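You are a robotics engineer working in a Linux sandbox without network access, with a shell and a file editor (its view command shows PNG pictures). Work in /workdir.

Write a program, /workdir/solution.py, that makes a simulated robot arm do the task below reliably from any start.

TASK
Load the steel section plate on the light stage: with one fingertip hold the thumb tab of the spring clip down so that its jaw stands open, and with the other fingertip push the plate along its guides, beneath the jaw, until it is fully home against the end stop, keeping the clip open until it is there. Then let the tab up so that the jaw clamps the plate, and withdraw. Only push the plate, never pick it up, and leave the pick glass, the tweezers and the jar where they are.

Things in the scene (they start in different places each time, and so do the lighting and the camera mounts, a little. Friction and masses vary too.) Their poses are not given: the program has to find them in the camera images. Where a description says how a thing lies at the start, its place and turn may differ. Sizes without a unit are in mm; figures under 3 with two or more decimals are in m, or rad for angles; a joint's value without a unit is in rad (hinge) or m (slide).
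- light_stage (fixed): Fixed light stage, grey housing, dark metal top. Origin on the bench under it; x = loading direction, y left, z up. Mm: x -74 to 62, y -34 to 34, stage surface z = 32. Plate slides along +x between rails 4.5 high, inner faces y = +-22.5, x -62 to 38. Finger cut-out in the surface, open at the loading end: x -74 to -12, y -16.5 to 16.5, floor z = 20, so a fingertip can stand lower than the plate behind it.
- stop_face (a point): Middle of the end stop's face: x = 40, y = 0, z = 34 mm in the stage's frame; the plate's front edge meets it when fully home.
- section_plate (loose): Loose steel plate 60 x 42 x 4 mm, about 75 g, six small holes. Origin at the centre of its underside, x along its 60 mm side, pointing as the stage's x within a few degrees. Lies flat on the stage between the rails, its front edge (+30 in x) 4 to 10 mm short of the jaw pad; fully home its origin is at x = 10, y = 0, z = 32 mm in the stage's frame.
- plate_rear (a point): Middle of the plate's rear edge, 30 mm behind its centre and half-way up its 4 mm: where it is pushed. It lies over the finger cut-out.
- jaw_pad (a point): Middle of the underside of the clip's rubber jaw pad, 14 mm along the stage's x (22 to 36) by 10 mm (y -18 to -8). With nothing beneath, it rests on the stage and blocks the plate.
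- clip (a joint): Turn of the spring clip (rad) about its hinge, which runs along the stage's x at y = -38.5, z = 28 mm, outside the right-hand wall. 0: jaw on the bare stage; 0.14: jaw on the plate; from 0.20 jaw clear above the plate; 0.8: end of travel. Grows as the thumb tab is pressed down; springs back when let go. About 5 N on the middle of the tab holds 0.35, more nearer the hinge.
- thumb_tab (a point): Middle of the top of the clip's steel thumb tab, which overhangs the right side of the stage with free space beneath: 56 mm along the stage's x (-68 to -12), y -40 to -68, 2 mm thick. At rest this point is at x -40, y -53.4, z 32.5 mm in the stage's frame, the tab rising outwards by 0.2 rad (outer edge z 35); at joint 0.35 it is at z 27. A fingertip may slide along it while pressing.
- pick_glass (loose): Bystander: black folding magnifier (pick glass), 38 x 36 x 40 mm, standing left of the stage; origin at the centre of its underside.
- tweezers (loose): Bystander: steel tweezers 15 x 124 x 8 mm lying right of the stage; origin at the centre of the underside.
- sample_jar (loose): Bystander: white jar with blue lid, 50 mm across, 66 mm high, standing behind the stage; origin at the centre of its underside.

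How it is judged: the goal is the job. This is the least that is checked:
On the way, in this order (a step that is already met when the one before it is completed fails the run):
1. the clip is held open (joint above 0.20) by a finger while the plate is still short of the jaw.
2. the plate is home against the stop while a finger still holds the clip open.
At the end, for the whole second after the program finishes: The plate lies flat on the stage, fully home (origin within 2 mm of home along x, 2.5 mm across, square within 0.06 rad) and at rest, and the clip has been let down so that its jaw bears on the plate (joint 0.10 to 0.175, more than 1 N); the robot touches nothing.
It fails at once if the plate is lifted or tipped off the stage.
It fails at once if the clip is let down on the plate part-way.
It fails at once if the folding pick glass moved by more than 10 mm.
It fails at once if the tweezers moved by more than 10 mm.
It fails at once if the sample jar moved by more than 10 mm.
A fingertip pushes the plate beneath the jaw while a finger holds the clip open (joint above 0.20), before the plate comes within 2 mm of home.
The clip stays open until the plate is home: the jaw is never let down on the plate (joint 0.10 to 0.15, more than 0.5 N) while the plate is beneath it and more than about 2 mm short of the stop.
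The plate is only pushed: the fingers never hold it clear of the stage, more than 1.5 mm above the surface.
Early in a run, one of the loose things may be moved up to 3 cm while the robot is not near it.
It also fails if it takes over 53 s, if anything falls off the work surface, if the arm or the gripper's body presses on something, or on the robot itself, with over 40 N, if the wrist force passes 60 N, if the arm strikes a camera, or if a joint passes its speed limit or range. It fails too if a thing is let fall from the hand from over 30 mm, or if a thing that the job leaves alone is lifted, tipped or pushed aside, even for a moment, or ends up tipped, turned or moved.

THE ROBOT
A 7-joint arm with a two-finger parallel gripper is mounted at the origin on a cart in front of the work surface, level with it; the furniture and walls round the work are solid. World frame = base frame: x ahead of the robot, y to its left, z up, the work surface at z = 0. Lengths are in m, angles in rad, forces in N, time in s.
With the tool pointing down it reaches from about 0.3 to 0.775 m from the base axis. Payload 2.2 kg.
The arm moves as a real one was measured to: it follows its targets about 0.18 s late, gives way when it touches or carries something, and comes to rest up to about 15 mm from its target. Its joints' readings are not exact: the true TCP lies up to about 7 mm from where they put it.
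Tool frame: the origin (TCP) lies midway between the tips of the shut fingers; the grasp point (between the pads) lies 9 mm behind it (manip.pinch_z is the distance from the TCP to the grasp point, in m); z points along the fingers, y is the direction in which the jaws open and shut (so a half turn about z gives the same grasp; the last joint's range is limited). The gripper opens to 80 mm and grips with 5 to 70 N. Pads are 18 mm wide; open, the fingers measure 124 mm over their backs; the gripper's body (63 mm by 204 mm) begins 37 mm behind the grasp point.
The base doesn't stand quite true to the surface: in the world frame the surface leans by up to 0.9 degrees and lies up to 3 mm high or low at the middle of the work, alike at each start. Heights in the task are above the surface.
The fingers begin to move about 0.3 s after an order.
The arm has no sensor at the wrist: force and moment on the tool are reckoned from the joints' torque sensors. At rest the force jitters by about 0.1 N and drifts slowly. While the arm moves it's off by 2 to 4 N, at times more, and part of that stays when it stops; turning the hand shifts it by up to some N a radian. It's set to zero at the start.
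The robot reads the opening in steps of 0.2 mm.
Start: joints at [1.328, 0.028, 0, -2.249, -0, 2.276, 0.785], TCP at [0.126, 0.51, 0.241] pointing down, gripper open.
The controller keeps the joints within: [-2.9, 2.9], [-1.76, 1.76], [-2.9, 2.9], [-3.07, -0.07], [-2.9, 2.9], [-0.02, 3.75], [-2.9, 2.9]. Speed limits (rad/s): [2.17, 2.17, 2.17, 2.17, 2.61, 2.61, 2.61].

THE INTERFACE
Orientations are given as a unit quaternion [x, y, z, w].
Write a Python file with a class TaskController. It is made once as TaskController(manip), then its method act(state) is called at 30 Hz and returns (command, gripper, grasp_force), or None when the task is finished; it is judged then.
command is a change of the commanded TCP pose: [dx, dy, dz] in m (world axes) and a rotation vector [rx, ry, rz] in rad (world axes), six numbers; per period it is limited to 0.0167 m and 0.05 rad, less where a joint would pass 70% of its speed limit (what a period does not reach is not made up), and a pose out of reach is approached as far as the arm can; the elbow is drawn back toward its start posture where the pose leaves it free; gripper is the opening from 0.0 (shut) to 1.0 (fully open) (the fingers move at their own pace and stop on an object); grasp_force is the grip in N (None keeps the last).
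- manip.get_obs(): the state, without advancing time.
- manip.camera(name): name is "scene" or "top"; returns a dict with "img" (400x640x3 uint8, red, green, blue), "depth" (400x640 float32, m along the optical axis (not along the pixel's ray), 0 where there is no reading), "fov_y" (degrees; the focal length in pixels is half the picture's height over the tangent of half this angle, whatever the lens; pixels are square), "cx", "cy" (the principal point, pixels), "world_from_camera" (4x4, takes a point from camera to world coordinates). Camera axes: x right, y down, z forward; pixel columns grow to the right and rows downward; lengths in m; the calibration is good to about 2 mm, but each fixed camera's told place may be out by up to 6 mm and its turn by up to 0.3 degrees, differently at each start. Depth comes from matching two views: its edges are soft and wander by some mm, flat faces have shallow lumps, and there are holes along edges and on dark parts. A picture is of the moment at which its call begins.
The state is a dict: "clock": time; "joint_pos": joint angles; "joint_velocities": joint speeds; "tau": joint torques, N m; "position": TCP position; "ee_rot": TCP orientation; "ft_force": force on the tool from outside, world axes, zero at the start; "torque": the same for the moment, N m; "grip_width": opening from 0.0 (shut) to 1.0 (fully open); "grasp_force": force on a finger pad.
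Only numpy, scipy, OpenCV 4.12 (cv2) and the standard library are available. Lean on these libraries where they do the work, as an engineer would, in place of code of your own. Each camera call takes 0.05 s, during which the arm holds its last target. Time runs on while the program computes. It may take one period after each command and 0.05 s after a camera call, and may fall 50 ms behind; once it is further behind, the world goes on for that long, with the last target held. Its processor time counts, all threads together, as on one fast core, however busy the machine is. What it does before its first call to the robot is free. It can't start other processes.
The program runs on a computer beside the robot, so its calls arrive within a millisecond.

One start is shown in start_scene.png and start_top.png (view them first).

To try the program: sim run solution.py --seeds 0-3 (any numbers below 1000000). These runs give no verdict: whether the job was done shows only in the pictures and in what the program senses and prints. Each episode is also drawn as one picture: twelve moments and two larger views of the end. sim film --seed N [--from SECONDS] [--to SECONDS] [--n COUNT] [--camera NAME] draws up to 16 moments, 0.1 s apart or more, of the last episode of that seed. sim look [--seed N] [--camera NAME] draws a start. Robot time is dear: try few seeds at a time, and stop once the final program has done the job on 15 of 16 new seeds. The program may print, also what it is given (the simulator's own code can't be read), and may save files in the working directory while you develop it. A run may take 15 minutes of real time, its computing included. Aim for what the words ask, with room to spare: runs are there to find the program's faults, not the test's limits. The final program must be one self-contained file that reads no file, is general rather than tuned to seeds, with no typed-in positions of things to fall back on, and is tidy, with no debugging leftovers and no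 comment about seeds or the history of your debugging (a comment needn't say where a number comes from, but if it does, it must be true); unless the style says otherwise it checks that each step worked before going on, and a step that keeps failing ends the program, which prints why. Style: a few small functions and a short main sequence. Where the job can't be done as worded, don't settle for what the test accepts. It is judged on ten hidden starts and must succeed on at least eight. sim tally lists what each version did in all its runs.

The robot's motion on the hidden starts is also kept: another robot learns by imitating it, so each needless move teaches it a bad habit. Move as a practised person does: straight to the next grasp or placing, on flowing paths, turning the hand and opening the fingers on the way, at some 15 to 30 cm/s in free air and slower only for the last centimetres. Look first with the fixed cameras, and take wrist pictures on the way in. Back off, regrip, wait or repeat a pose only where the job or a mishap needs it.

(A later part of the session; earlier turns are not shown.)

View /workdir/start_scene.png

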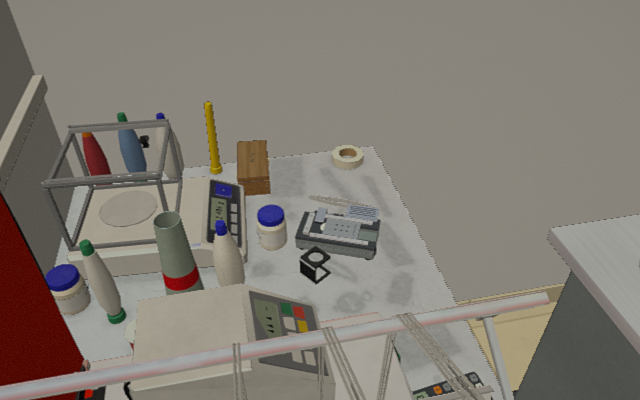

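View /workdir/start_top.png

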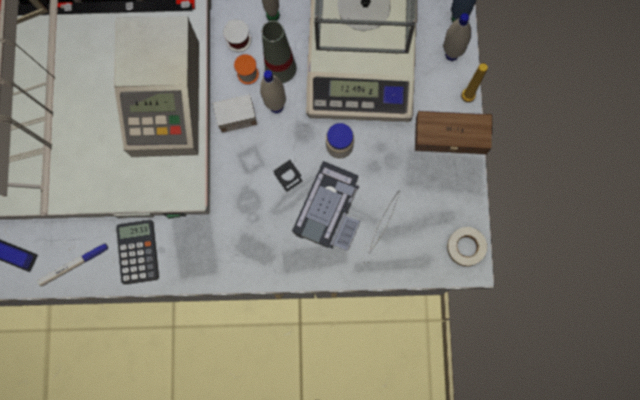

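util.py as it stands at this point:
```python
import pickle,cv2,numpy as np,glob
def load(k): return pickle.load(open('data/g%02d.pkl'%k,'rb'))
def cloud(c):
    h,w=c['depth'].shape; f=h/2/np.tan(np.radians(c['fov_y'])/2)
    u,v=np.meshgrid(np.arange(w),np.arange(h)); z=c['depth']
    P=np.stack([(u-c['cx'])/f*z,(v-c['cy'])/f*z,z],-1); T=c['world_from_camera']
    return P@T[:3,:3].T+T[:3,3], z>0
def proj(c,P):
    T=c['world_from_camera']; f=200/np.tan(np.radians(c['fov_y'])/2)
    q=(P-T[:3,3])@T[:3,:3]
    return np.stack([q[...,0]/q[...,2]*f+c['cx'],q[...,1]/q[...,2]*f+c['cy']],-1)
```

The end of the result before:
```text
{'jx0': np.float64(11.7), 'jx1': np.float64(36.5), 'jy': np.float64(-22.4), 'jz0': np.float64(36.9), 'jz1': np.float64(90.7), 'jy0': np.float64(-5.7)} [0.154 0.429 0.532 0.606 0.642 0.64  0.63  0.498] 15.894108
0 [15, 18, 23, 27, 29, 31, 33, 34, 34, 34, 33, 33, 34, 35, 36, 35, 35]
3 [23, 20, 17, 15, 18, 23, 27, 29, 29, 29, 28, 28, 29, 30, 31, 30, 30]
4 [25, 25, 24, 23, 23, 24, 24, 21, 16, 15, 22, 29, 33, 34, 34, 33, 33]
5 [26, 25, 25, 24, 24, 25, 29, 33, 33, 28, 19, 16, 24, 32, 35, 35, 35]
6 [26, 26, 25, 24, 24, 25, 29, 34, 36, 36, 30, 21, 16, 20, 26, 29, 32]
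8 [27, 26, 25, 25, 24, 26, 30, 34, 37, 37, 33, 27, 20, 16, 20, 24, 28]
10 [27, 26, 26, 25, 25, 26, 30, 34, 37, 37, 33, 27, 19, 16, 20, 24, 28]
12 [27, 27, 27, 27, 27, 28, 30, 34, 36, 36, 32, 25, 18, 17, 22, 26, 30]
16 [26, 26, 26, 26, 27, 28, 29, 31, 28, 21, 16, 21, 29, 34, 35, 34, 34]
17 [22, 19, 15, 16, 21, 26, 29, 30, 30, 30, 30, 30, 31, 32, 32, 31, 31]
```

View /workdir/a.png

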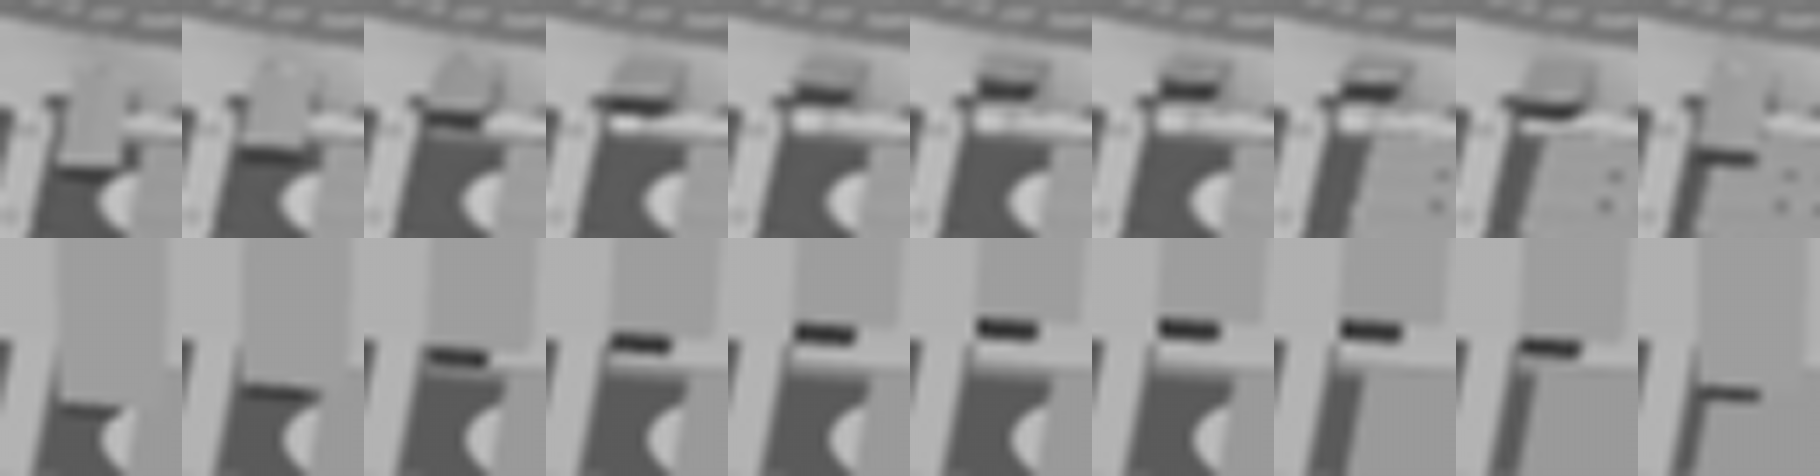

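```bash
cd /workdir; cat > solution.py <<'E'
"""Load the section plate on the light stage.

The hand points down with its jaws across the stage: the right fingertip holds the thumb tab down
while the left one, standing in the finger cut-out, pushes the plate home. The stage and the hand
are both measured in the scene camera, so the errors of the camera's mount and of the joint
readings drop out. The same camera reads the clip's angle and the plate's place as the job goes on.

Lengths are in mm. Points are in the stage's frame unless they are named as world points.
"""
from collections import deque

import cv2
import numpy as np
from scipy.optimize import least_squares
from scipy.spatial.transform import Rotation

PERIOD = 1 / 30

# The stage and its clip
HINGE = np.array([0.0, -38.5, 28.0])
PLATE_HALF, PLATE_HOME, PLATE_TOP = 30.0, 10.0, 36.0
TAB_LEVEL, TAB_LEVEL_Z = 0.2, 29.5      # clip angle at which the tab is level, and its height then
TAB_REST_Z, TAB_REAR = 34.0, -68.0
BENCH, TAB, FLOOR, BODY, LAMP, RAIL, PLATE, HOLE, PAD, JAW = range(10)
OVERSAMPLE = 4

# The hand; heights are above the TCP
FINGER_HALF = 9.0
WRIST_RADIUS, WRIST_Z, SHOULDER_Z = 44.0, 164.0, 120.4

# The job
OPENING, HAND_Y = 48.0, -31.5           # one fingertip mid cut-out, the other mid tab
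TAB_LEVER = HINGE[1] - (HAND_Y - OPENING / 2)
GAP = 7.0                               # between fingertip and plate on the way down
HOVER_Z = 44.0
CLIP_HOLD, CLIP_SAFE = 0.46, 0.30       # angle aimed for; least angle at which the plate is pushed
TAB_SAG = 8.0                           # how far the soft arm gives way to the clip's spring
MAX_LEAD = 40.0                         # of the target over the fingertip, about 20 N


class Failure(Exception):
    """A step of the job did not work."""


# ---------------------------------------------------------------- geometry and cameras

def turn(axis, angle):
    return Rotation.from_euler(axis, angle).as_matrix()


def ease(u):
    u = np.clip(u, 0.0, 1.0)
    return u * u * (3 - 2 * u)


def block(x0, x1, y0, y1, z0, z1):
    """A box, as its lower and upper ring of corners."""
    ring = [(x0, y0), (x1, y0), (x1, y1), (x0, y1)]
    return np.array([[(x, y, z) for x, y in ring] for z in (z0, z1)], float)


def disc(x, y, z, radius):
    a = np.linspace(0, 2 * np.pi, 12, endpoint=False)
    return np.array([np.c_[x + radius * np.cos(a), y + radius * np.sin(a), np.full(a.size, z)]] * 2)


class Picture:
    """One camera frame."""

    def __init__(self, frame):
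        self.grey = cv2.cvtColor(frame["img"], cv2.COLOR_RGB2GRAY).astype(np.float32)
        self.depth = np.where(frame["depth"] > 0, frame["depth"] * 1000, np.nan)
        self.focal = self.grey.shape[0] / 2 / np.tan(np.radians(frame["fov_y"]) / 2)
        self.centre = np.array([frame["cx"], frame["cy"]])
        self.axes = frame["world_from_camera"][:3, :3]
        self.eye = frame["world_from_camera"][:3, 3] * 1000

    def project(self, world):
        seen = (world - self.eye) @ self.axes
        return seen[..., :2] / seen[..., 2:] * self.focal + self.centre

    def window(self, world):
        """The slice of the picture that holds these points."""
        pixels = self.project(world).reshape(-1, 2)
        (u0, v0), (u1, v1) = np.clip([pixels.min(0), pixels.max(0)], 0, self.grey.shape[::-1]).astype(int)
        return np.s_[v0:v1, u0:u1]

    def points(self, window):
        """The world point of each pixel, NaN where there is no depth."""
        v, u = np.mgrid[window]
        rays = np.dstack([(u - self.centre[0]) / self.focal, (v - self.centre[1]) / self.focal, np.ones(u.shape)])
        return (rays * self.depth[window][..., None]) @ self.axes.T + self.eye


# ---------------------------------------------------------------- seeing the stage

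def stage_parts(plate, clip):
    """The stage as (material, convex solid), from far to near for a camera on its left."""
    def hinged(solid, angle):
        return (solid - HINGE) @ turn("x", angle).T + HINGE

    return [
        (TAB, hinged(block(-68, -12, -68, -35, 27.5, 29.5), clip - TAB_LEVEL)),
        (BODY, block(-74, 62, -34, -16.5, 4, 32)),
        (FLOOR, block(-74, -12, -16.5, 16.5, 4, 20)),
        (BODY, block(-12, 62, -16.5, 16.5, 4, 32)),
        (BODY, block(-74, 62, 16.5, 34, 4, 32)),
        (LAMP, disc(10, 0, 32, 15)),
        (RAIL, block(-62, 38, -30.5, -22.5, 32, 36.5)),
        (PLATE, block(plate - PLATE_HALF, plate + PLATE_HALF, -21, 21, 32, PLATE_TOP)),
        *[(HOLE, disc(plate + x, y, PLATE_TOP, 1.5)) for x in (-10, 0, 10) for y in (-6, 6)],
        (PAD, hinged(block(22, 36, -18, -8, 32, 37), clip)),
        (JAW, hinged(block(21, 37, -40, -5.5, 37.5, 39.5), clip)),
        (RAIL, block(40, 50.5, -27, 27, 32, 38.5)),
        (RAIL, block(-62, 38, 22.5, 30.5, 32, 36.5)),
    ]


def draw_faces(picture, window, origin, yaw, plate, clip):
    """An oversampled map of the stage's faces: 2 * material on tops, one more on sides."""
    faces = np.zeros(np.multiply(picture.grey[window].shape, OVERSAMPLE), np.uint8)
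    axes, corner = turn("z", yaw), [window[1].start, window[0].start]
    for material, solid in stage_parts(plate, clip):
        pixels = (picture.project(solid @ axes.T + origin) - corner + 0.5) * OVERSAMPLE - 0.5
        pixels = np.round(pixels * 16).astype(np.int32)
        cv2.fillConvexPoly(faces, cv2.convexHull(pixels.reshape(-1, 2)), 2 * material + 1, shift=4)
        cv2.fillConvexPoly(faces, pixels[1], 2 * material, shift=4)
    return faces


def per_pixel(faces):
    return faces[OVERSAMPLE // 2::OVERSAMPLE, OVERSAMPLE // 2::OVERSAMPLE]


def learn_shades(faces, grey):
    """The grey level of each face in the present light."""
    faces, shades = per_pixel(faces), np.zeros(256, np.float32)
    for face in np.unique(faces):
        shades[face] = np.median(grey[faces == face])
    # Faces too small or too hidden to be sampled are taken from their neighbours.
    shades[2 * PAD:2 * PAD + 2] = 0.6 * shades[2 * BODY]
    shades[2 * HOLE:2 * HOLE + 2] = 0.7 * shades[2 * PLATE]
    for material in (TAB, LAMP, PLATE, JAW):
        shades[2 * material + 1] = shades[2 * material]
    return shades


def paint(faces, shades):
    return cv2.resize(cv2.LUT(faces, shades), None, fx=1 / OVERSAMPLE, fy=1 / OVERSAMPLE,
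                      interpolation=cv2.INTER_AREA)


def match_outline(picture, low, high, yaws, cell=4.0, half=24):
    """The world (x, y) between low and high, and the yaw, at which the heights look most like the stage."""
    low, high = np.subtract(low, cell * half), np.add(high, cell * half)
    points = picture.points(np.s_[:picture.grey.shape[0], :picture.grey.shape[1]]).reshape(-1, 3)
    points = points[np.isfinite(points[:, 2])]
    shape = ((high - low) // cell).astype(int)
    cells = ((points[:, :2] - low) // cell).astype(int)
    inside = ((cells >= 0) & (cells < shape)).all(1)
    index = np.ravel_multi_index(cells[inside].T, shape)
    total = np.bincount(index, np.clip(points[inside, 2], -5, 70), shape.prod())
    heights = (total / np.maximum(np.bincount(index, minlength=shape.prod()), 1)).reshape(shape).astype(np.float32)

    matches = []
    for yaw in yaws:
        model = np.zeros((2 * half + 1, 2 * half + 1), np.float32)
        for _, (_, top) in stage_parts(-15.0, 0.0):
            outline = (top @ turn("z", yaw).T)[:, 1::-1] / cell + half
            cv2.fillConvexPoly(model, np.round(outline * 16).astype(np.int32), top[:, 2].mean(), shift=4)
        mask = cv2.dilate(np.sign(model), np.ones((7, 7)))
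        cost, _, at, _ = cv2.minMaxLoc(cv2.matchTemplate(heights, model, cv2.TM_SQDIFF, mask=mask) / mask.sum())
        matches.append((cost, low + (np.array(at[::-1]) + half + 0.5) * cell, yaw))
    return min(matches, key=lambda match: match[0])[1:]


def fit_stage(picture, xy, yaw):
    """Refine the stage's pose on the grey picture, with its height from the depth of the plate."""
    window = picture.window(block(-90, 78, -75, 45, 0, 60) @ turn("z", yaw).T + [*xy, 0])
    grey, heights = picture.grey[window], picture.points(window)[..., 2]
    pose, z = np.array([*xy, np.degrees(yaw), -15.0]), 0.0

    def draw(p):
        return draw_faces(picture, window, [p[0], p[1], z], np.radians(p[2]), p[3], 0.0)

    def misfit(p):
        return cv2.GaussianBlur(paint(draw(p), shades) - grey, (0, 0), blur)[near]

    def slopes(p):
        return np.column_stack([(misfit(p + step) - misfit(p - step)) / 2 for step in np.eye(4)])

    for blur in (3.0, 1.5, 0.8):
        faces = draw(pose)
        shades = learn_shades(faces, grey)
        near = cv2.dilate((per_pixel(faces) >= 2 * FLOOR).astype(np.uint8), np.ones((5, 5))) > 0
        pose = least_squares(misfit, pose, slopes, loss="soft_l1", f_scale=12, max_nfev=5).x
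        rise = np.nanmedian(heights[per_pixel(draw(pose)) == 2 * PLATE]) - z - PLATE_TOP
        if not abs(rise) < 25:
            return None
        ray = [pose[0], pose[1], z + PLATE_TOP] - picture.eye
        pose[:2] += ray[:2] / ray[2] * rise
        z += rise
    shades = learn_shades(draw(pose), grey)
    if np.corrcoef(paint(draw(pose), shades)[near], grey[near])[0, 1] < 0.72:
        return None
    return Stage(picture, window, shades, np.array([pose[0], pose[1], z]), np.radians(pose[2]))


def best_match(values, costs):
    """The value of least cost, interpolated between evenly spaced samples."""
    i = int(np.argmin(costs))
    if i in (0, len(values) - 1):
        return values[i]
    before, at, after = costs[i - 1:i + 2]
    return values[i] + (values[1] - values[0]) * (before - after) / (2 * (before - 2 * at + after) + 1e-9)


class Stage:
    """The stage as the scene camera sees it; reads the plate and the clip by matching drawings of it."""

    PLATES = np.arange(-30.0, 12.5, 1.0)
    CLIPS = np.arange(-0.04, 0.81, 0.04)

    def __init__(self, picture, window, shades, origin, yaw):
        self.origin, self.yaw, self.axes = origin, yaw, turn("z", yaw)
        self.picture, self.window, self.shades = picture, window, shades
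        self.drawings = {}
        self.jaw_zone = self.zone(block(21, 37, -42, -4, 33, 58))
        self.plate_zone = self.zone(block(-62, 42, -20, 20, 36, 36)) & ~self.jaw_zone

    def to_world(self, point):
        return point @ self.axes.T + self.origin

    def from_world(self, point):
        return (point - self.origin) @ self.axes

    def zone(self, solid):
        pixels = self.picture.project(self.to_world(solid)).reshape(-1, 2)
        pixels = np.round(pixels - [self.window[1].start, self.window[0].start]).astype(np.int32)
        blank = np.zeros(self.picture.grey[self.window].shape, np.uint8)
        return cv2.fillConvexPoly(blank, cv2.convexHull(pixels), 1) > 0

    def drawing(self, plate, clip):
        if (plate, clip) not in self.drawings:
            faces = draw_faces(self.picture, self.window, self.origin, self.yaw, plate, clip)
            self.drawings[plate, clip] = cv2.GaussianBlur(paint(faces, self.shades), (0, 0), 0.8)
        return self.drawings[plate, clip]

    def read(self, picture):
        """The plate's x and the clip's angle."""
        grey = cv2.GaussianBlur(picture.grey[self.window], (0, 0), 0.6)
        hand = picture.points(self.window)[..., 2] > self.origin[2] + 62
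        clear = self.plate_zone & (cv2.dilate(hand.astype(np.uint8), np.ones((7, 7))) == 0)
        plate = best_match(self.PLATES, [np.var((grey - self.drawing(x, 0.0))[clear]) for x in self.PLATES])
        near = 2.0 * round(plate / 2)
        clip = best_match(self.CLIPS, [np.var((grey - self.drawing(near, a))[self.jaw_zone]) for a in self.CLIPS])
        return plate, clip


def find_stage(manip):
    """Search the arm's reach from above, then measure the stage in the scene camera."""
    for _ in range(3):
        top, scene = Picture(manip.camera("top")), Picture(manip.camera("scene"))
        xy, yaw = match_outline(top, (330, -550), (780, 550), np.radians(np.arange(-60, 61, 6)))
        xy, yaw = match_outline(scene, xy - 28, xy + 28, yaw + np.radians([-6, -3, 0, 3, 6]))
        stage = fit_stage(scene, xy, yaw)
        if stage:
            return stage, stage.read(scene)[0]
    raise Failure("the light stage was not found")


def hand_offset(picture, state):
    """World vector from the TCP as read to the TCP as seen, or None if the hand is not in view.

    The round wrist gives the offset across the tool's axis, the gripper's shoulder that along it.
    """
    tcp = state["position"] * 1000
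    axes = Rotation.from_quat(state["ee_rot"]).as_matrix() * [1, -1, -1]
    window = picture.window(block(-60, 60, -20, 125, 40, 200) @ axes.T + tcp)
    points = (picture.points(window).reshape(-1, 3) - tcp) @ axes
    view = ((picture.eye - tcp) @ axes)[:2]
    view /= np.linalg.norm(view)
    offset = np.zeros(3)
    for gate in (18, 9, 4, 4):
        x, y, z = (points - offset).T
        radius = np.hypot(x, y)
        wrist = (abs(z - WRIST_Z) < 12) & (abs(radius - WRIST_RADIUS) < gate) & (x * view[0] + y * view[1] > radius / 2)
        shoulder = (abs(y - 68) < 12) & (abs(abs(x) - 12) < 4) & (abs(z - SHOULDER_Z) < gate)
        if wrist.sum() < 200 or shoulder.sum() < 20:
            return None
        normals = np.c_[x[wrist], y[wrist]] / radius[wrist, None]
        offset[:2] += np.linalg.lstsq(normals, radius[wrist] - WRIST_RADIUS, rcond=None)[0]
        offset[2] += np.median(z[shoulder]) - SHOULDER_Z
    return axes @ offset


# ---------------------------------------------------------------- moving the arm

class Arm:
    """Leads the TCP along goals in the stage's frame, trimming the target where the soft arm falls short."""

    LAG, GAIN, RATE = 0.23, 0.3, 2.5                # s; proportional gain; integral gain, 1/s
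    MAX_TRIM = np.array([12.0, 9.0, 12.0])

    def __init__(self, manip, stage):
        self.manip, self.stage = manip, stage
        self.state = manip.get_obs()
        self.dt = PERIOD
        self.target = self.state["position"] * 1000
        self.attitude = Rotation.from_quat(self.state["ee_rot"])
        self.offset, self.sightings = np.zeros(3), deque(maxlen=4)
        self.trim, self.error = np.zeros(3), np.zeros(3)
        self.goal = self.tip
        self.trail = deque(maxlen=20)
        self.last_look = -np.inf

    @property
    def clock(self):
        return self.state["clock"]

    @property
    def tip(self):
        return self.stage.from_world(self.state["position"] * 1000 + self.offset)

    def look(self, interval):
        """A scene picture, or None if the last one is younger than the interval."""
        if self.clock - self.last_look < interval:
            return None
        self.last_look = self.clock
        return Picture(self.manip.camera("scene"))

    def step(self, goal, servo=(1, 1, 1), lead=(0, 0, 0), attitude=None):
        """One period towards the goal. Only the servo axes are trimmed; lead makes up for a known load."""
        if self.sightings:
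            self.offset += (np.mean(self.sightings, 0) - self.offset) * min(1.0, 5 * self.dt)
        self.goal = np.array(goal, float)
        aim = self.stage.to_world(self.goal) - self.offset
        self.trail.append([self.clock, *aim])
        times, *path = np.transpose(self.trail)
        due = [np.interp(self.clock - self.LAG, times, axis) for axis in path]
        error = (due - self.state["position"] * 1000) @ self.stage.axes
        self.error += 0.4 * np.multiply(servo, error - self.error)
        self.trim = np.clip(self.trim + self.RATE * self.dt * np.multiply(servo, error), -self.MAX_TRIM, self.MAX_TRIM)

        move = aim + self.stage.axes @ (self.trim + self.GAIN * self.error + lead) - self.target
        move *= 14.0 / max(14.0, np.linalg.norm(move))
        spin = np.zeros(3) if attitude is None else (attitude * self.attitude.inv()).as_rotvec()
        spin *= 0.04 / max(0.04, np.linalg.norm(spin))
        self.target, self.attitude = self.target + move, Rotation.from_rotvec(spin) * self.attitude
        state = yield np.r_[move / 1000, spin], OPENING / 80, 40.0
        self.dt, self.state = min(state["clock"] - self.clock, 3 * PERIOD), state


def curve(*corners):
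    """A cubic Bezier curve: its length, and its point as a function of the distance along it."""
    u = np.linspace(0, 1, 300)[:, None]
    points = np.hstack([(1 - u) ** 3, 3 * u * (1 - u) ** 2, 3 * u * u * (1 - u), u ** 3]) @ np.array(corners)
    along = np.r_[0, np.cumsum(np.linalg.norm(np.diff(points, axis=0), axis=1))]
    return along[-1], lambda s: np.array([np.interp(s, along, axis) for axis in points.T])


def towards(value, goal, most):
    return value + np.clip(goal - value, -most, most)


def press_height(arm, clip):
    """The TCP height that would hold the clip at CLIP_HOLD, given its angle at the present height."""
    return arm.tip[2] - TAB_LEVER * (np.tan(CLIP_HOLD - TAB_LEVEL) - np.tan(clip - TAB_LEVEL))


def tab_load(z):
    """The lead that makes up for the clip's spring with the TCP's goal at this height."""
    return np.array([0, 0, -TAB_SAG * np.clip((TAB_REST_Z + 2 - z) / 8, 0, 1)])


# ---------------------------------------------------------------- the steps of the job

def approach(arm, plate):
    """Sweep to just above the cut-out behind the plate, measuring the hand on the way in."""
    start, attitude = arm.tip, arm.attitude
    spin = (Rotation.from_euler("xz", [np.pi, arm.stage.yaw]) * attitude.inv()).as_rotvec()
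    end = np.array([plate - PLATE_HALF - GAP - FINGER_HALF, HAND_Y, HOVER_Z])
    above = end + [0, 0, 170]
    length, point = curve(start, (start + above) / 2, above, end)
    plate_now, shift, done, speed, deadline = plate, 0.0, 0.0, 0.0, arm.clock + 12
    while done < length or len(arm.sightings) < 2 or np.linalg.norm((arm.tip - arm.goal)[:2]) > 4:
        if arm.clock > deadline:
            raise Failure("the hand was not seen to arrive above the cut-out")
        left = length - done
        picture = arm.look(0.3) if left < 220 else None
        if picture:
            offset = hand_offset(picture, arm.state)
            if offset is not None:
                arm.sightings.append(offset)
            if left > 60:
                plate_now = arm.stage.read(picture)[0]
        shift = towards(shift, plate_now - plate, 40 * arm.dt)
        speed = min(speed + 600 * arm.dt, 280, 35 + 2.2 * left)
        done = min(done + speed * arm.dt, length)
        yield from arm.step(point(done) + [shift, 0, 0], servo=np.full(3, left < 50),
                            attitude=Rotation.from_rotvec(spin * ease(done / length / 0.8)) * attitude)
    if arm.goal[0] + FINGER_HALF < TAB_REAR + 4:
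        raise Failure("the plate lies too far back for one hand to reach both it and the tab")


def open_clip(arm):
    """Press the tab until the jaw is seen to stand open; returns the height that holds it so."""
    x, y, z = arm.goal
    height = TAB_LEVEL_Z - TAB_LEVER * np.tan(CLIP_HOLD - TAB_LEVEL)
    deadline = arm.clock + 5
    while arm.clock < deadline:
        picture = arm.look(0.15) if z < TAB_LEVEL_Z and arm.tip[2] < TAB_REST_Z else None
        if picture:
            clip = arm.stage.read(picture)[1]
            if clip > 0.1:
                height = press_height(arm, clip)
            if clip > CLIP_SAFE:
                return height
        z = towards(z, height, 35 * arm.dt)
        yield from arm.step([x, y, z], lead=tab_load(z))
    raise Failure("the clip did not open under the fingertip")


def push_home(arm, height):
    """Slide along the tab until the plate is felt to stop and seen to be home, the clip held open."""
    x, y, z = arm.goal
    home = PLATE_HOME - PLATE_HALF - FINGER_HALF
    recent = deque(maxlen=5)
    clip, began = CLIP_HOLD, arm.clock
    while arm.clock < began + 10:
        recent.append(arm.tip[0])
        near_home = arm.tip[0] > home - 4
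        stalled = near_home and np.ptp(recent) < 0.4
        picture = arm.look(0.15 if stalled else 0.35)
        if picture:
            plate, clip = arm.stage.read(picture)
            if stalled and plate > PLATE_HOME - 1.2 and clip > TAB_LEVEL:
                return
            height = (height + press_height(arm, clip)) / 2
        if clip > CLIP_SAFE and x < arm.tip[0] + MAX_LEAD:
            x += 32 * arm.dt
        if not near_home:
            z = towards(z, height, 20 * arm.dt)
        friction = [6 * ease((arm.clock - began) / 0.2), 0, 0]
        yield from arm.step([x, y, z], servo=(0, not near_home, not near_home), lead=tab_load(z) + friction)
    raise Failure(f"the plate stuck {PLATE_HOME - plate:.1f} mm short of the stop, clip at {clip:.2f}")


def clear_plate(arm):
    """Ease back off the plate's edge, so that the rising fingertip cannot drag it up."""
    x, y, z = arm.goal
    edge, deadline = arm.tip[0], arm.clock + 4
    while arm.tip[0] > edge - 1.5:
        if arm.clock > deadline:
            raise Failure("the fingertip did not come away from the plate")
        x = towards(x, edge - 30, (120 if x > edge - 12 else 30) * arm.dt)
        yield from arm.step([x, y, z], servo=(0, 0, 0), lead=tab_load(z))


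def withdraw(arm):
    """Let the tab up gently, then rise clear of the stage."""
    start = arm.goal
    length, point = curve(start, start + [0, 0, 40], start + [0, 0, 70], start + [-20, 0, 100])
    done = 0.0
    while done < length:
        speed = min(35 + 5 * max(0.0, done - 10), 200, 30 + 5 * (length - done))
        done = min(done + speed * arm.dt, length)
        goal = point(done)
        yield from arm.step(goal, servo=(0, 1, 0), lead=tab_load(goal[2]))


def confirm(arm):
    for _ in range(3):
        plate, clip = arm.stage.read(arm.look(0))
        if abs(plate - PLATE_HOME) < 2 and 0.09 < clip < 0.19:
            print(f"Done: plate seen at x = {plate:.1f} mm, clip at {clip:.2f} rad.")
            return
    raise Failure(f"the plate is not clamped at home: x = {plate:.1f} mm, clip at {clip:.2f} rad")


def job(manip):
    stage, plate = find_stage(manip)
    arm = Arm(manip, stage)
    yield from approach(arm, plate)
    height = yield from open_clip(arm)
    yield from push_home(arm, height)
    yield from clear_plate(arm)
    yield from withdraw(arm)
    confirm(arm)


class TaskController:
    def __init__(self, manip):
        self.job = job(manip)
        self.started = False

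    def act(self, state):
        try:
            command = self.job.send(state if self.started else None)
            self.started = True
            return command
        except Failure as reason:
            print(f"Stopped: {reason}.")
        except StopIteration:
            pass
        return None
E
cat > tail.py <<'E'

# ---- development logging
import pickle, sys, time
LOG=[];PICS=[];READS=[];ARM=[]
_step=Arm.step
def step(self,goal,*a,**k):
    ph=sys._getframe(1).f_code.co_name; ARM[:]=[self]
    LOG.append(dict(ph=ph,t=self.clock,goal=np.array(goal),tip=self.tip,cmd=self.stage.from_world(self.target+self.offset),F=self.state['ft_force']@self.stage.axes,off=self.offset@self.stage.axes,pos=self.state['position'],q=self.state['joint_pos'],w=self.state['grip_width']*80,rot=(Rotation.from_quat(self.state['ee_rot'])*self.attitude.inv()).as_rotvec()@self.stage.axes))
    return _step(self,goal,*a,**k)
Arm.step=step
_read=Stage.read
def read(self,p):
    r=_read(self,p); READS.append((ARM[0].clock if ARM else 0,*r,p.grey[self.window].copy())); return r
Stage.read=read
_TC=TaskController
class M:
    def __init__(s,m): s.m=m; s.get_obs=m.get_obs
    def camera(s,n):
        st=s.m.get_obs(); c=s.m.camera(n); PICS.append((n,st,c)); return c
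class TaskController(_TC):
    def __init__(s,m): super().__init__(M(m))
    def act(s,st):
        r=super().act(st)
        if r is None:
            S=ARM[0].stage if ARM else None
            n='/workdir/data/r_%d_%d.pkl'%(tuple(abs(S.origin[:2])) if S else (0,0)); print(n)
            pickle.dump(dict(log=LOG,pics=PICS,reads=READS,stage=S and (S.origin,S.yaw)),open(n,'wb'))
        return r
E
cat > t1.py <<'E'
from solution import *; import solution,pickle,glob,time
from util import load
class M:
    def __init__(s,d): s.d=d
    def camera(s,n): return s.d[n][0]
for k in range(8):
    d=load(k); t=time.process_time(); S,pl=find_stage(M(d)); t1=time.process_time(); r=S.read(Picture(d['scene'][1]))
    print(k,S.origin.round(1),round(np.degrees(S.yaw),1),round(pl,1),np.round(r,2),round(t1-t,2),round(time.process_time()-t1,3))
log,pics,_=pickle.load(open(glob.glob('data/f_*')[0],'rb'))
S,pl=find_stage(M({'top':load(0)['top'],'scene':[pics[0][2]]}))
for n,st,c in pics:
    t=time.process_time(); p=Picture(c); print(n,round(st['clock'],2),np.round(S.read(p),2),hand_offset(p,st),round(time.process_time()-t,3))
E
OMP_NUM_THREADS=1 python3 t1.py
```

```text
0 [ 496.4 -238.    -1.3] -24.2 -13.1 [-13.1   -0.04] 0.33 0.003
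1 [ 514.6 -157.6   -7.8] -21.6 -14.3 [-14.3   -0.04] 0.32 0.003
2 [ 542.  -132.3   -9.3] 12.5 -14.6 [-14.62  -0.04] 0.33 0.003
3 [ 527.2 -226.2   -4.4] -2.0 -17.1 [-17.12  -0.04] 0.31 0.003
4 [ 510.9 -268.6    1.4] -5.5 -14.9 [-14.86  -0.04] 0.28 0.003
5 [ 483.1 -182.4    0.8] -14.4 -17.7 [-17.67  -0.04] 0.32 0.003
6 [ 522.4 -185.    -2.5] -15.8 -16.2 [-16.21  -0.04] 0.33 0.004
7 [ 497.2 -220.4   -0.8] -10.7 -12.3 [-12.31  -0.04] 0.31 0.003
 0.0 [-12.99  -0.04] None 0.003
go 2.98 [-12.99  -0.04] [-5.00733685  0.89529439  0.46402467] 0.007
go 3.26 [-12.99  -0.04] [-5.88008673  1.48598836  0.8099983 ] 0.005
go 3.54 [-12.99  -0.04] [-5.69005911  1.46359778  0.6887309 ] 0.005
go 3.83 [-13.08  -0.04] [-7.86493692  4.33357138  0.66059978] 0.019
go 4.11 [-13.4   -0.04] [-7.75717209  3.44076437  0.62946477] 0.005
press 4.39 [-13.45  -0.04] [-8.20240158  4.27843098 -0.03509673] 0.005
press 4.61 [-1.35e+01  1.00e-02] [-7.43901213  2.26524233  0.69450357] 0.005
press 4.83 [-13.44   0.13] [-8.45118774  3.31575509  0.02547939] 0.005
press 5.14 [-13.43   0.42] [-9.02124282  4.76453984 -0.39502499] 0.005
press 5.36 [-13.43   0.53] [-8.48232395  4.411776    0.01404867] 0.005
press 5.58 [-13.43   0.6 ] [-7.82768285  4.83312258 -0.87849704] 0.005
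push 6.03 [-13.44   0.64] [-7.73550135  3.66441571 -0.10384715] 0.005
push 6.34 [-13.44   0.64] [-7.78525167  3.04814316 -0.7729013 ] 0.005
push 6.66 [-13.43   0.62] [-7.01536611  2.06092233  0.18822254] 0.005
push 6.97 [-13.48   0.64] [-7.25003754  2.99779569 -0.58654247] 0.005
push 7.29 [-9.38  0.62] [-6.86151017  1.40481003 -0.19182552] 0.019
push 7.91 [-0.53  0.63] [-7.50250134  2.69671786 -0.36187707] 0.019
push 8.22 [-0.47  0.63] [-6.83282852  2.3803083  -0.49325137] 0.005
up 9.51 [-0.45  0.61] [-6.52890399  1.51438118 -1.48156777] 0.005
up 9.72 [0.14 0.61] [-7.07747638  1.94874937 -1.03331251] 0.005
up 9.94 [2.12 0.5 ] [-7.22214912  1.71723619 -0.08002992] 0.019
up 11.32 [3.72 0.11] [-5.82957878  1.86805665  0.74297043] 0.019
```

```bash
cd /workdir; cat > rep.py <<'E'
import sys,pickle,numpy as np,cv2
np.set_printoptions(precision=1,suppress=True,linewidth=220,floatmode='fixed',sign=' ')
d=pickle.load(open(sys.argv[1],'rb')); R={round(r[0],3):r for r in d['reads']}
for i,l in enumerate(d['log']):
    r=R.get(round(l['t'],3))
    if l['tip'][2]<75 and (i%3==0 or r): print('%.2f %5s'%(l['t'],l['ph'][:5]),'goal',l['goal'],'tip',l['tip'],'cmd',l['cmd'],'F',l['F'],np.degrees(l['rot']),'' if not r else 'plate %.1f clip %.2f'%r[1:3])
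E
cat solution.py tail.py > dev.py; sim run dev.py --seeds 0-1; for f in data/r_*; do echo $f; python3 rep.py $f; done
```

```text
seed 0: ran (9.67 s, 0.28 s of it while the program computed)
  peaks (forces smoothed over 0.04 s; joint_speed as a share of its limit): {'wrist_N': 12.07, 'joint_speed': 0.45}
  printed:
    Done: plate seen at x = 10.8 mm, clip at 0.12 rad.
    /workdir/data/r_496_238.pkl
seed 1: ran (9.61 s, 0.31 s of it while the program computed)
  peaks (forces smoothed over 0.04 s; joint_speed as a share of its limit): {'wrist_N': 11.95, 'joint_speed': 0.38}
  printed:
    Stopped: the plate is not clamped at home: x = 12.0 mm, clip at 0.08 rad.
    /workdir/data/r_542_131.pkl
seed 0 drawn, picture: /workdir/pics/film_15_0.png
seed 1 drawn, picture: /workdir/pics/film_15_1.png
2 run
data/r_496_238.pkl
4.08 appro goal [-59.2 -31.4  49.7] tip [-62.5 -30.3  61.9] cmd [-50.6 -33.5  44.9] F [ 8.6 -7.3 -1.2] [-0.8  0.6 -1.0] 
4.17 appro goal [-59.1 -31.5  45.3] tip [-60.1 -31.7  52.4] cmd [-50.9 -33.2  42.3] F [ 8.7 -6.6 -1.4] [-0.9  0.8 -0.9] 
4.33 open_ goal [-59.1 -31.5  41.1] tip [-58.4 -31.8  44.5] cmd [-51.4 -32.8  41.5] F [ 8.2 -7.7 -2.7] [-0.8  0.8 -0.9] 
4.42 open_ goal [-59.1 -31.5  37.6] tip [-58.2 -31.3  42.8] cmd [-52.0 -32.9  37.3] F [ 8.2 -7.8 -2.6] [-0.7  0.8 -1.0] 
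4.53 open_ goal [-59.1 -31.5  34.1] tip [-58.0 -30.6  41.9] cmd [-52.5 -33.1  32.8] F [ 9.1 -8.7  0.2] [-0.4  0.7 -1.0] 
4.62 open_ goal [-59.1 -31.5  30.6] tip [-58.0 -30.1  40.0] cmd [-52.9 -33.6  25.1] F [ 8.0 -8.6  0.3] [-0.2  0.5 -1.1] 
4.72 open_ goal [-59.1 -31.5  27.1] tip [-58.4 -30.1  36.0] cmd [-53.1 -34.0  17.5] F [ 8.2 -8.0  2.7] [-0.1  0.4 -1.2] 
4.79 open_ goal [-59.1 -31.5  26.7] tip [-58.3 -30.8  32.8] cmd [-53.2 -34.2  14.9] F [ 7.7 -7.4  1.7] [-0.1  0.3 -1.3] plate -13.5 clip 0.11
4.88 open_ goal [-59.1 -31.5  26.7] tip [-58.2 -31.0  28.7] cmd [-53.2 -34.2  15.8] F [ 7.4 -7.0  4.6] [-0.1  0.2 -1.4] 
4.94 push_ goal [-58.0 -31.5  26.2] tip [-58.2 -30.7  26.7] cmd [-53.5 -34.3  16.4] F [ 6.4 -6.3  4.1] [-0.0  0.1 -1.4] plate -13.5 clip 0.43
5.03 push_ goal [-55.4 -31.5  26.2] tip [-58.1 -30.5  25.9] cmd [-52.5 -34.4  16.0] F [ 6.2 -7.6  4.2] [ 0.1  0.1 -1.4] 
5.12 push_ goal [-52.2 -31.5  26.2] tip [-57.9 -30.5  25.8] cmd [-42.6 -34.8  16.4] F [ 3.5 -7.8  4.7] [ 0.2  0.1 -1.5] 
5.22 push_ goal [-49.0 -31.5  26.2] tip [-56.2 -31.2  25.9] cmd [-38.5 -34.9  16.4] F [ 3.8 -8.3  5.7] [ 0.2 -0.0 -1.3] 
5.33 push_ goal [-45.8 -31.5  26.2] tip [-52.4 -32.6  26.1] cmd [-35.3 -34.6  16.4] F [ 4.0 -6.7  1.4] [ 0.1 -0.2 -0.9] plate -13.5 clip 0.47
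5.47 push_ goal [-41.0 -31.5  26.2] tip [-47.2 -34.0  25.7] cmd [-30.5 -33.5  16.5] F [ 4.4 -8.1  4.0] [ 0.1 -0.2 -0.5] 
5.58 push_ goal [-37.8 -31.5  26.2] tip [-44.2 -34.3  25.3] cmd [-27.3 -32.6  16.8] F [ 4.6 -8.2  3.1] [ 0.1 -0.2 -0.2] 
5.67 push_ goal [-34.6 -31.5  26.2] tip [-40.9 -34.4  25.2] cmd [-24.1 -31.8  17.1] F [ 4.8 -9.3  3.4] [ 0.1 -0.2 -0.0] 
5.71 push_ goal [-33.5 -31.5  25.9] tip [-39.8 -34.4  25.2] cmd [-23.0 -31.5  17.2] F [ 5.8 -9.6  2.6] [ 0.1 -0.2  0.0] plate -3.6 clip 0.49
5.83 push_ goal [-29.8 -31.5  25.9] tip [-36.1 -34.3  25.2] cmd [-19.3 -30.7  17.2] F [ 3.5 -8.2  2.6] [ 0.0 -0.2  0.1] 
5.92 push_ goal [-26.6 -31.5  25.9] tip [-33.4 -34.1  25.3] cmd [-16.1 -30.0  17.5] F [ 4.9 -9.7  2.6] [ 0.0 -0.2  0.1] 
6.03 push_ goal [-23.4 -31.5  25.9] tip [-30.1 -33.7  25.4] cmd [-12.9 -29.8  17.5] F [ 3.1 -8.3  2.7] [-0.0 -0.1  0.1] 
6.09 push_ goal [-21.2 -31.5  25.9] tip [-27.9 -33.5  25.6] cmd [-10.7 -29.8  17.5] F [ 3.6 -7.8  0.9] [-0.0 -0.1  0.1] plate 7.3 clip 0.48
6.17 push_ goal [-18.6 -31.5  25.9] tip [-25.3 -33.2  25.8] cmd [ -9.7 -29.8  17.5] F [ 0.1 -8.3  6.1] [-0.0 -0.1  0.1] 
6.28 push_ goal [-15.4 -31.5  25.9] tip [-25.3 -33.2  25.7] cmd [ -4.9 -29.8  17.5] F [ 0.9 -8.7  4.4] [ 0.0  0.3  0.2] 
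6.31 clear goal [-19.4 -31.5  25.9] tip [-25.3 -33.2  25.7] cmd [ -3.8 -29.8  17.5] F [-0.1 -8.5  4.6] [ 0.1  0.4  0.3] plate 10.6 clip 0.49
6.42 clear goal [-33.4 -31.5  25.9] tip [-25.3 -33.3  25.7] cmd [-23.8 -29.8  17.5] F [-0.5 -8.5  5.4] [ 0.1  0.8  0.4] 
6.53 clear goal [-39.4 -31.5  25.9] tip [-25.6 -33.2  25.3] cmd [-32.8 -29.8  17.5] F [ 5.9 -8.5  5.2] [ 0.2  0.9  0.3] 
6.62 clear goal [-42.4 -31.5  25.9] tip [-25.7 -33.0  24.6] cmd [-35.8 -29.8  17.5] F [ 7.7 -8.1  4.9] [ 0.2  0.5  0.3] 
6.72 clear goal [-45.4 -31.5  25.9] tip [-25.8 -32.7  23.8] cmd [-38.8 -29.8  17.5] F [ 9.3 -6.6  4.0] [ 0.1  0.1  0.3] 
6.83 clear goal [-48.4 -31.5  25.9] tip [-25.9 -32.5  23.2] cmd [-41.8 -29.8  17.5] F [ 9.2 -7.4  4.1] [-0.0 -0.3  0.4] 
6.92 clear goal [-51.4 -31.5  25.9] tip [-26.0 -32.3  22.7] cmd [-44.8 -29.8  17.5] F [10.1 -6.8  5.0] [-0.1 -0.6  0.4] 
7.03 clear goal [-54.4 -31.5  25.9] tip [-26.2 -32.2  22.6] cmd [-47.8 -29.8  17.5] F [11.6 -8.2  3.8] [-0.1 -0.8  0.5] 
7.12 clear goal [-55.3 -31.5  25.9] tip [-26.6 -32.4  22.9] cmd [-49.7 -29.8  17.5] F [11.6 -7.5  5.3] [-0.2 -1.1  0.6] 
7.22 withd goal [-55.3 -31.5  29.4] tip [-28.0 -32.7  23.0] cmd [-49.7 -30.0  20.1] F [13.0 -6.9  4.0] [-0.2 -1.2  0.6] 
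7.33 withd goal [-55.3 -31.5  32.9] tip [-29.3 -33.1  23.5] cmd [-49.7 -29.7  27.1] F [13.9 -8.6  2.2] [-0.2 -1.2  0.6] 
7.42 withd goal [-55.3 -31.5  36.4] tip [-29.9 -33.6  25.7] cmd [-49.7 -29.2  34.1] F [13.0 -9.0  0.5] [-0.3 -1.3  0.6] 
7.53 withd goal [-55.3 -31.5  40.8] tip [-30.9 -33.7  29.4] cmd [-49.7 -28.5  38.7] F [13.1 -7.0  1.5] [-0.4 -1.4  0.6] 
7.62 withd goal [-55.4 -31.5  47.8] tip [-33.1 -32.5  33.4] cmd [-49.8 -28.1  44.7] F [10.7 -6.0 -2.0] [-0.3 -1.2  0.5] 
7.72 withd goal [-55.8 -31.5  59.0] tip [-37.2 -30.1  36.2] cmd [-50.0 -28.5  54.3] F [ 9.4 -6.2 -3.3] [-0.2 -0.7  0.5] 
7.83 withd goal [-57.3 -31.5  76.4] tip [-39.3 -28.7  40.7] cmd [-51.0 -29.6  69.4] F [ 9.1 -7.9 -2.0] [-0.1 -0.4  0.5] 
7.92 withd goal [-61.3 -31.5  96.0] tip [-39.7 -28.2  49.6] cmd [-54.1 -30.7  89.1] F [10.0 -7.8 -4.8] [-0.1 -0.3  0.5] 
8.03 withd goal [-67.1 -31.5 111.4] tip [-39.6 -28.2  64.4] cmd [-59.7 -31.7 106.9] F [ 8.9 -6.2 -2.3] [ 0.0 -0.2  0.6] 
data/r_542_131.pkl
3.91 appro goal [-60.8 -31.0  54.3] tip [-65.6 -24.7  73.7] cmd [-54.2 -34.2  54.1] F [-4.7  1.8  1.3] [-0.5  0.7 -1.1] 
4.01 appro goal [-60.7 -31.4  49.0] tip [-63.0 -27.9  62.1] cmd [-53.6 -35.8  45.9] F [-5.9  2.4 -0.3] [-0.6  1.0 -1.0] 
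4.11 appro goal [-60.7 -31.5  44.7] tip [-61.0 -30.0  53.5] cmd [-53.9 -35.9  42.6] F [-2.7  2.8 -1.8] [-0.6  1.1 -0.9] 
4.26 open_ goal [-60.7 -31.5  39.9] tip [-59.7 -31.4  45.5] cmd [-54.6 -35.8  39.0] F [-5.1  1.4  0.3] [-0.5  1.1 -1.0] 
4.36 open_ goal [-60.7 -31.5  36.4] tip [-59.3 -31.6  43.2] cmd [-55.1 -35.5  35.7] F [-6.5  3.6 -1.1] [-0.4  1.0 -1.0] 
4.46 open_ goal [-60.7 -31.5  32.9] tip [-59.2 -31.4  41.3] cmd [-55.5 -35.4  30.0] F [-6.2  1.2 -0.2] [-0.3  0.8 -1.1] 
4.56 open_ goal [-60.7 -31.5  29.4] tip [-59.2 -31.0  38.5] cmd [-55.9 -35.6  22.5] F [-5.0  2.2 -0.4] [-0.1  0.7 -1.2] 
4.66 open_ goal [-60.7 -31.5  25.9] tip [-59.2 -31.3  34.2] cmd [-56.3 -35.8  16.1] F [-6.1  1.9  3.5] [-0.2  0.5 -1.3] 
4.69 open_ goal [-60.7 -31.5  25.0] tip [-59.2 -31.5  32.7] cmd [-56.4 -35.8  15.0] F [-5.7  2.3  3.7] [-0.2  0.4 -1.3] plate -14.7 clip 0.09
4.81 open_ goal [-60.7 -31.5  25.0] tip [-59.0 -31.7  27.9] cmd [-56.9 -35.7  14.5] F [-4.8  3.8  7.5] [-0.2  0.2 -1.4] 
4.84 push_ goal [-59.6 -31.5  25.4] tip [-59.0 -31.5  27.1] cmd [-57.0 -35.6  14.6] F [-4.8  2.8  8.3] [-0.2  0.1 -1.4] plate -14.6 clip 0.37
4.96 push_ goal [-55.9 -31.5  25.4] tip [-58.9 -31.4  25.9] cmd [-51.1 -35.6  14.7] F [-6.0  1.6  7.4] [-0.0  0.0 -1.5] 
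5.06 push_ goal [-52.7 -31.5  25.4] tip [-58.6 -31.5  25.9] cmd [-44.2 -35.7  14.3] F [-9.5  2.2  7.6] [ 0.0 -0.1 -1.5] 
5.16 push_ goal [-49.5 -31.5  25.4] tip [-56.9 -32.2  25.7] cmd [-40.9 -35.6  14.2] F [-9.5  2.9  8.2] [-0.0 -0.1 -1.2] 
5.22 push_ goal [-47.3 -31.5  25.3] tip [-54.8 -33.0  25.5] cmd [-38.8 -35.3  14.3] F [-8.5  3.4  6.4] [-0.1 -0.2 -1.0] plate -14.6 clip 0.44
5.31 push_ goal [-44.7 -31.5  25.3] tip [-52.1 -33.9  25.1] cmd [-37.7 -35.1  14.2] F [-9.4  3.2  6.0] [-0.2 -0.3 -0.6] 
5.41 push_ goal [-41.5 -31.5  25.3] tip [-49.5 -34.6  24.4] cmd [-32.9 -33.7  14.6] F [-10.5   0.7   6.8] [-0.3 -0.3 -0.3] 
5.51 push_ goal [-38.3 -31.5  25.3] tip [-46.5 -34.9  24.1] cmd [-29.7 -32.7  15.0] F [-10.7   0.5   5.0] [-0.3 -0.3 -0.1] 
5.58 push_ goal [-36.1 -31.5  25.0] tip [-44.3 -35.0  24.1] cmd [-27.6 -32.0  15.3] F [-10.3  -0.1   5.3] [-0.4 -0.3 -0.1] plate -5.8 clip 0.49
5.66 push_ goal [-33.5 -31.5  25.0] tip [-41.5 -35.0  24.2] cmd [-26.5 -31.7  15.1] F [-11.4   0.8   4.4] [-0.4 -0.3 -0.0] 
5.76 push_ goal [-30.3 -31.5  25.0] tip [-38.8 -34.8  24.2] cmd [-21.7 -30.4  15.5] F [-10.7  -0.9   5.4] [-0.4 -0.3 -0.0] 
5.86 push_ goal [-27.1 -31.5  25.0] tip [-35.7 -34.5  24.3] cmd [-18.5 -29.7  15.7] F [-11.3  -1.7   4.1] [-0.5 -0.3 -0.0] 
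5.96 push_ goal [-23.9 -31.5  25.0] tip [-32.4 -34.0  24.5] cmd [-15.3 -29.1  15.7] F [-11.9   0.4   4.2] [-0.5 -0.3 -0.0] plate 5.2 clip 0.49
6.11 push_ goal [-19.1 -31.5  25.0] tip [-28.0 -33.4  24.8] cmd [-10.5 -29.1  15.7] F [-10.7   0.0   3.6] [-0.5 -0.3 -0.0] 
6.21 push_ goal [-15.9 -31.5  25.0] tip [-26.9 -33.3  24.7] cmd [ -7.3 -29.1  15.7] F [-15.7   0.6   5.7] [-0.4 -0.1  0.1] 
6.28 clear goal [-18.8 -31.5  25.0] tip [-26.8 -33.3  24.7] cmd [ -5.2 -29.1  15.7] F [-16.8   0.8   5.6] [-0.3  0.2  0.1] plate 12.0 clip 0.51
6.36 clear goal [-28.8 -31.5  25.0] tip [-26.8 -33.4  24.6] cmd [-15.2 -29.1  15.7] F [-17.9   1.3   5.6] [-0.2  0.4  0.2] 
6.46 clear goal [-40.8 -31.5  25.0] tip [-27.1 -33.4  24.4] cmd [-33.2 -29.1  15.7] F [-12.6   2.8   6.6] [-0.1  0.5  0.2] 
6.56 clear goal [-43.8 -31.5  25.0] tip [-27.4 -33.4  23.9] cmd [-39.2 -29.1  15.7] F [-5.9  4.1  7.1] [ 0.1  0.4  0.0] 
6.66 clear goal [-46.8 -31.5  25.0] tip [-27.5 -33.1  23.2] cmd [-42.2 -29.1  15.7] F [-3.8  3.8  7.3] [-0.0 -0.0  0.0] 
6.76 clear goal [-49.8 -31.5  25.0] tip [-27.6 -32.9  22.6] cmd [-45.2 -29.1  15.7] F [-3.0  2.5  7.1] [-0.1 -0.4  0.1] 
6.86 clear goal [-52.8 -31.5  25.0] tip [-27.7 -32.8  22.3] cmd [-48.2 -29.1  15.7] F [-0.3  3.7  6.6] [-0.3 -0.7  0.2] 
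6.96 clear goal [-55.8 -31.5  25.0] tip [-28.2 -33.1  22.5] cmd [-51.2 -29.1  15.7] F [ 1.2  2.7  6.7] [-0.4 -0.9  0.3] 
7.06 withd goal [-55.8 -31.5  28.5] tip [-30.0 -34.0  22.4] cmd [-52.2 -28.9  18.1] F [ 1.4  0.2  5.2] [-0.5 -1.0  0.3] 
7.16 withd goal [-55.8 -31.5  32.0] tip [-32.4 -35.0  22.4] cmd [-52.2 -28.0  24.4] F [-1.5  1.1  3.9] [-0.5 -1.0  0.4] 
7.26 withd goal [-55.8 -31.5  35.5] tip [-33.9 -35.8  24.1] cmd [-52.2 -26.8  31.4] F [-2.0  0.5  2.6] [-0.6 -1.0  0.5] 
7.36 withd goal [-55.8 -31.5  39.9] tip [-34.9 -36.3  27.7] cmd [-52.2 -25.5  36.9] F [-3.4 -0.6  2.8] [-0.8 -1.1  0.5] 
7.46 withd goal [-55.9 -31.5  46.9] tip [-36.3 -35.5  32.1] cmd [-52.3 -24.3  42.9] F [-5.2  1.3  0.4] [-0.8 -1.1  0.5] 
7.56 withd goal [-56.3 -31.5  58.0] tip [-39.7 -32.7  35.3] cmd [-52.5 -23.9  52.5] F [-4.8  1.1 -0.1] [-0.6 -0.7  0.5] 
7.66 withd goal [-57.8 -31.5  75.5] tip [-42.2 -30.2  39.6] cmd [-53.4 -24.6  67.6] F [-4.0  0.4 -1.9] [-0.4 -0.4  0.5] 
7.76 withd goal [-61.8 -31.5  95.0] tip [-42.7 -29.2  48.3] cmd [-56.5 -25.6  87.3] F [-3.6  1.8  0.6] [-0.3 -0.3  0.5] 
7.86 withd goal [-67.6 -31.5 110.5] tip [-42.7 -29.4  63.0] cmd [-62.2 -26.4 105.1] F [-4.5  0.3 -1.5] [-0.1 -0.3  0.5]
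```

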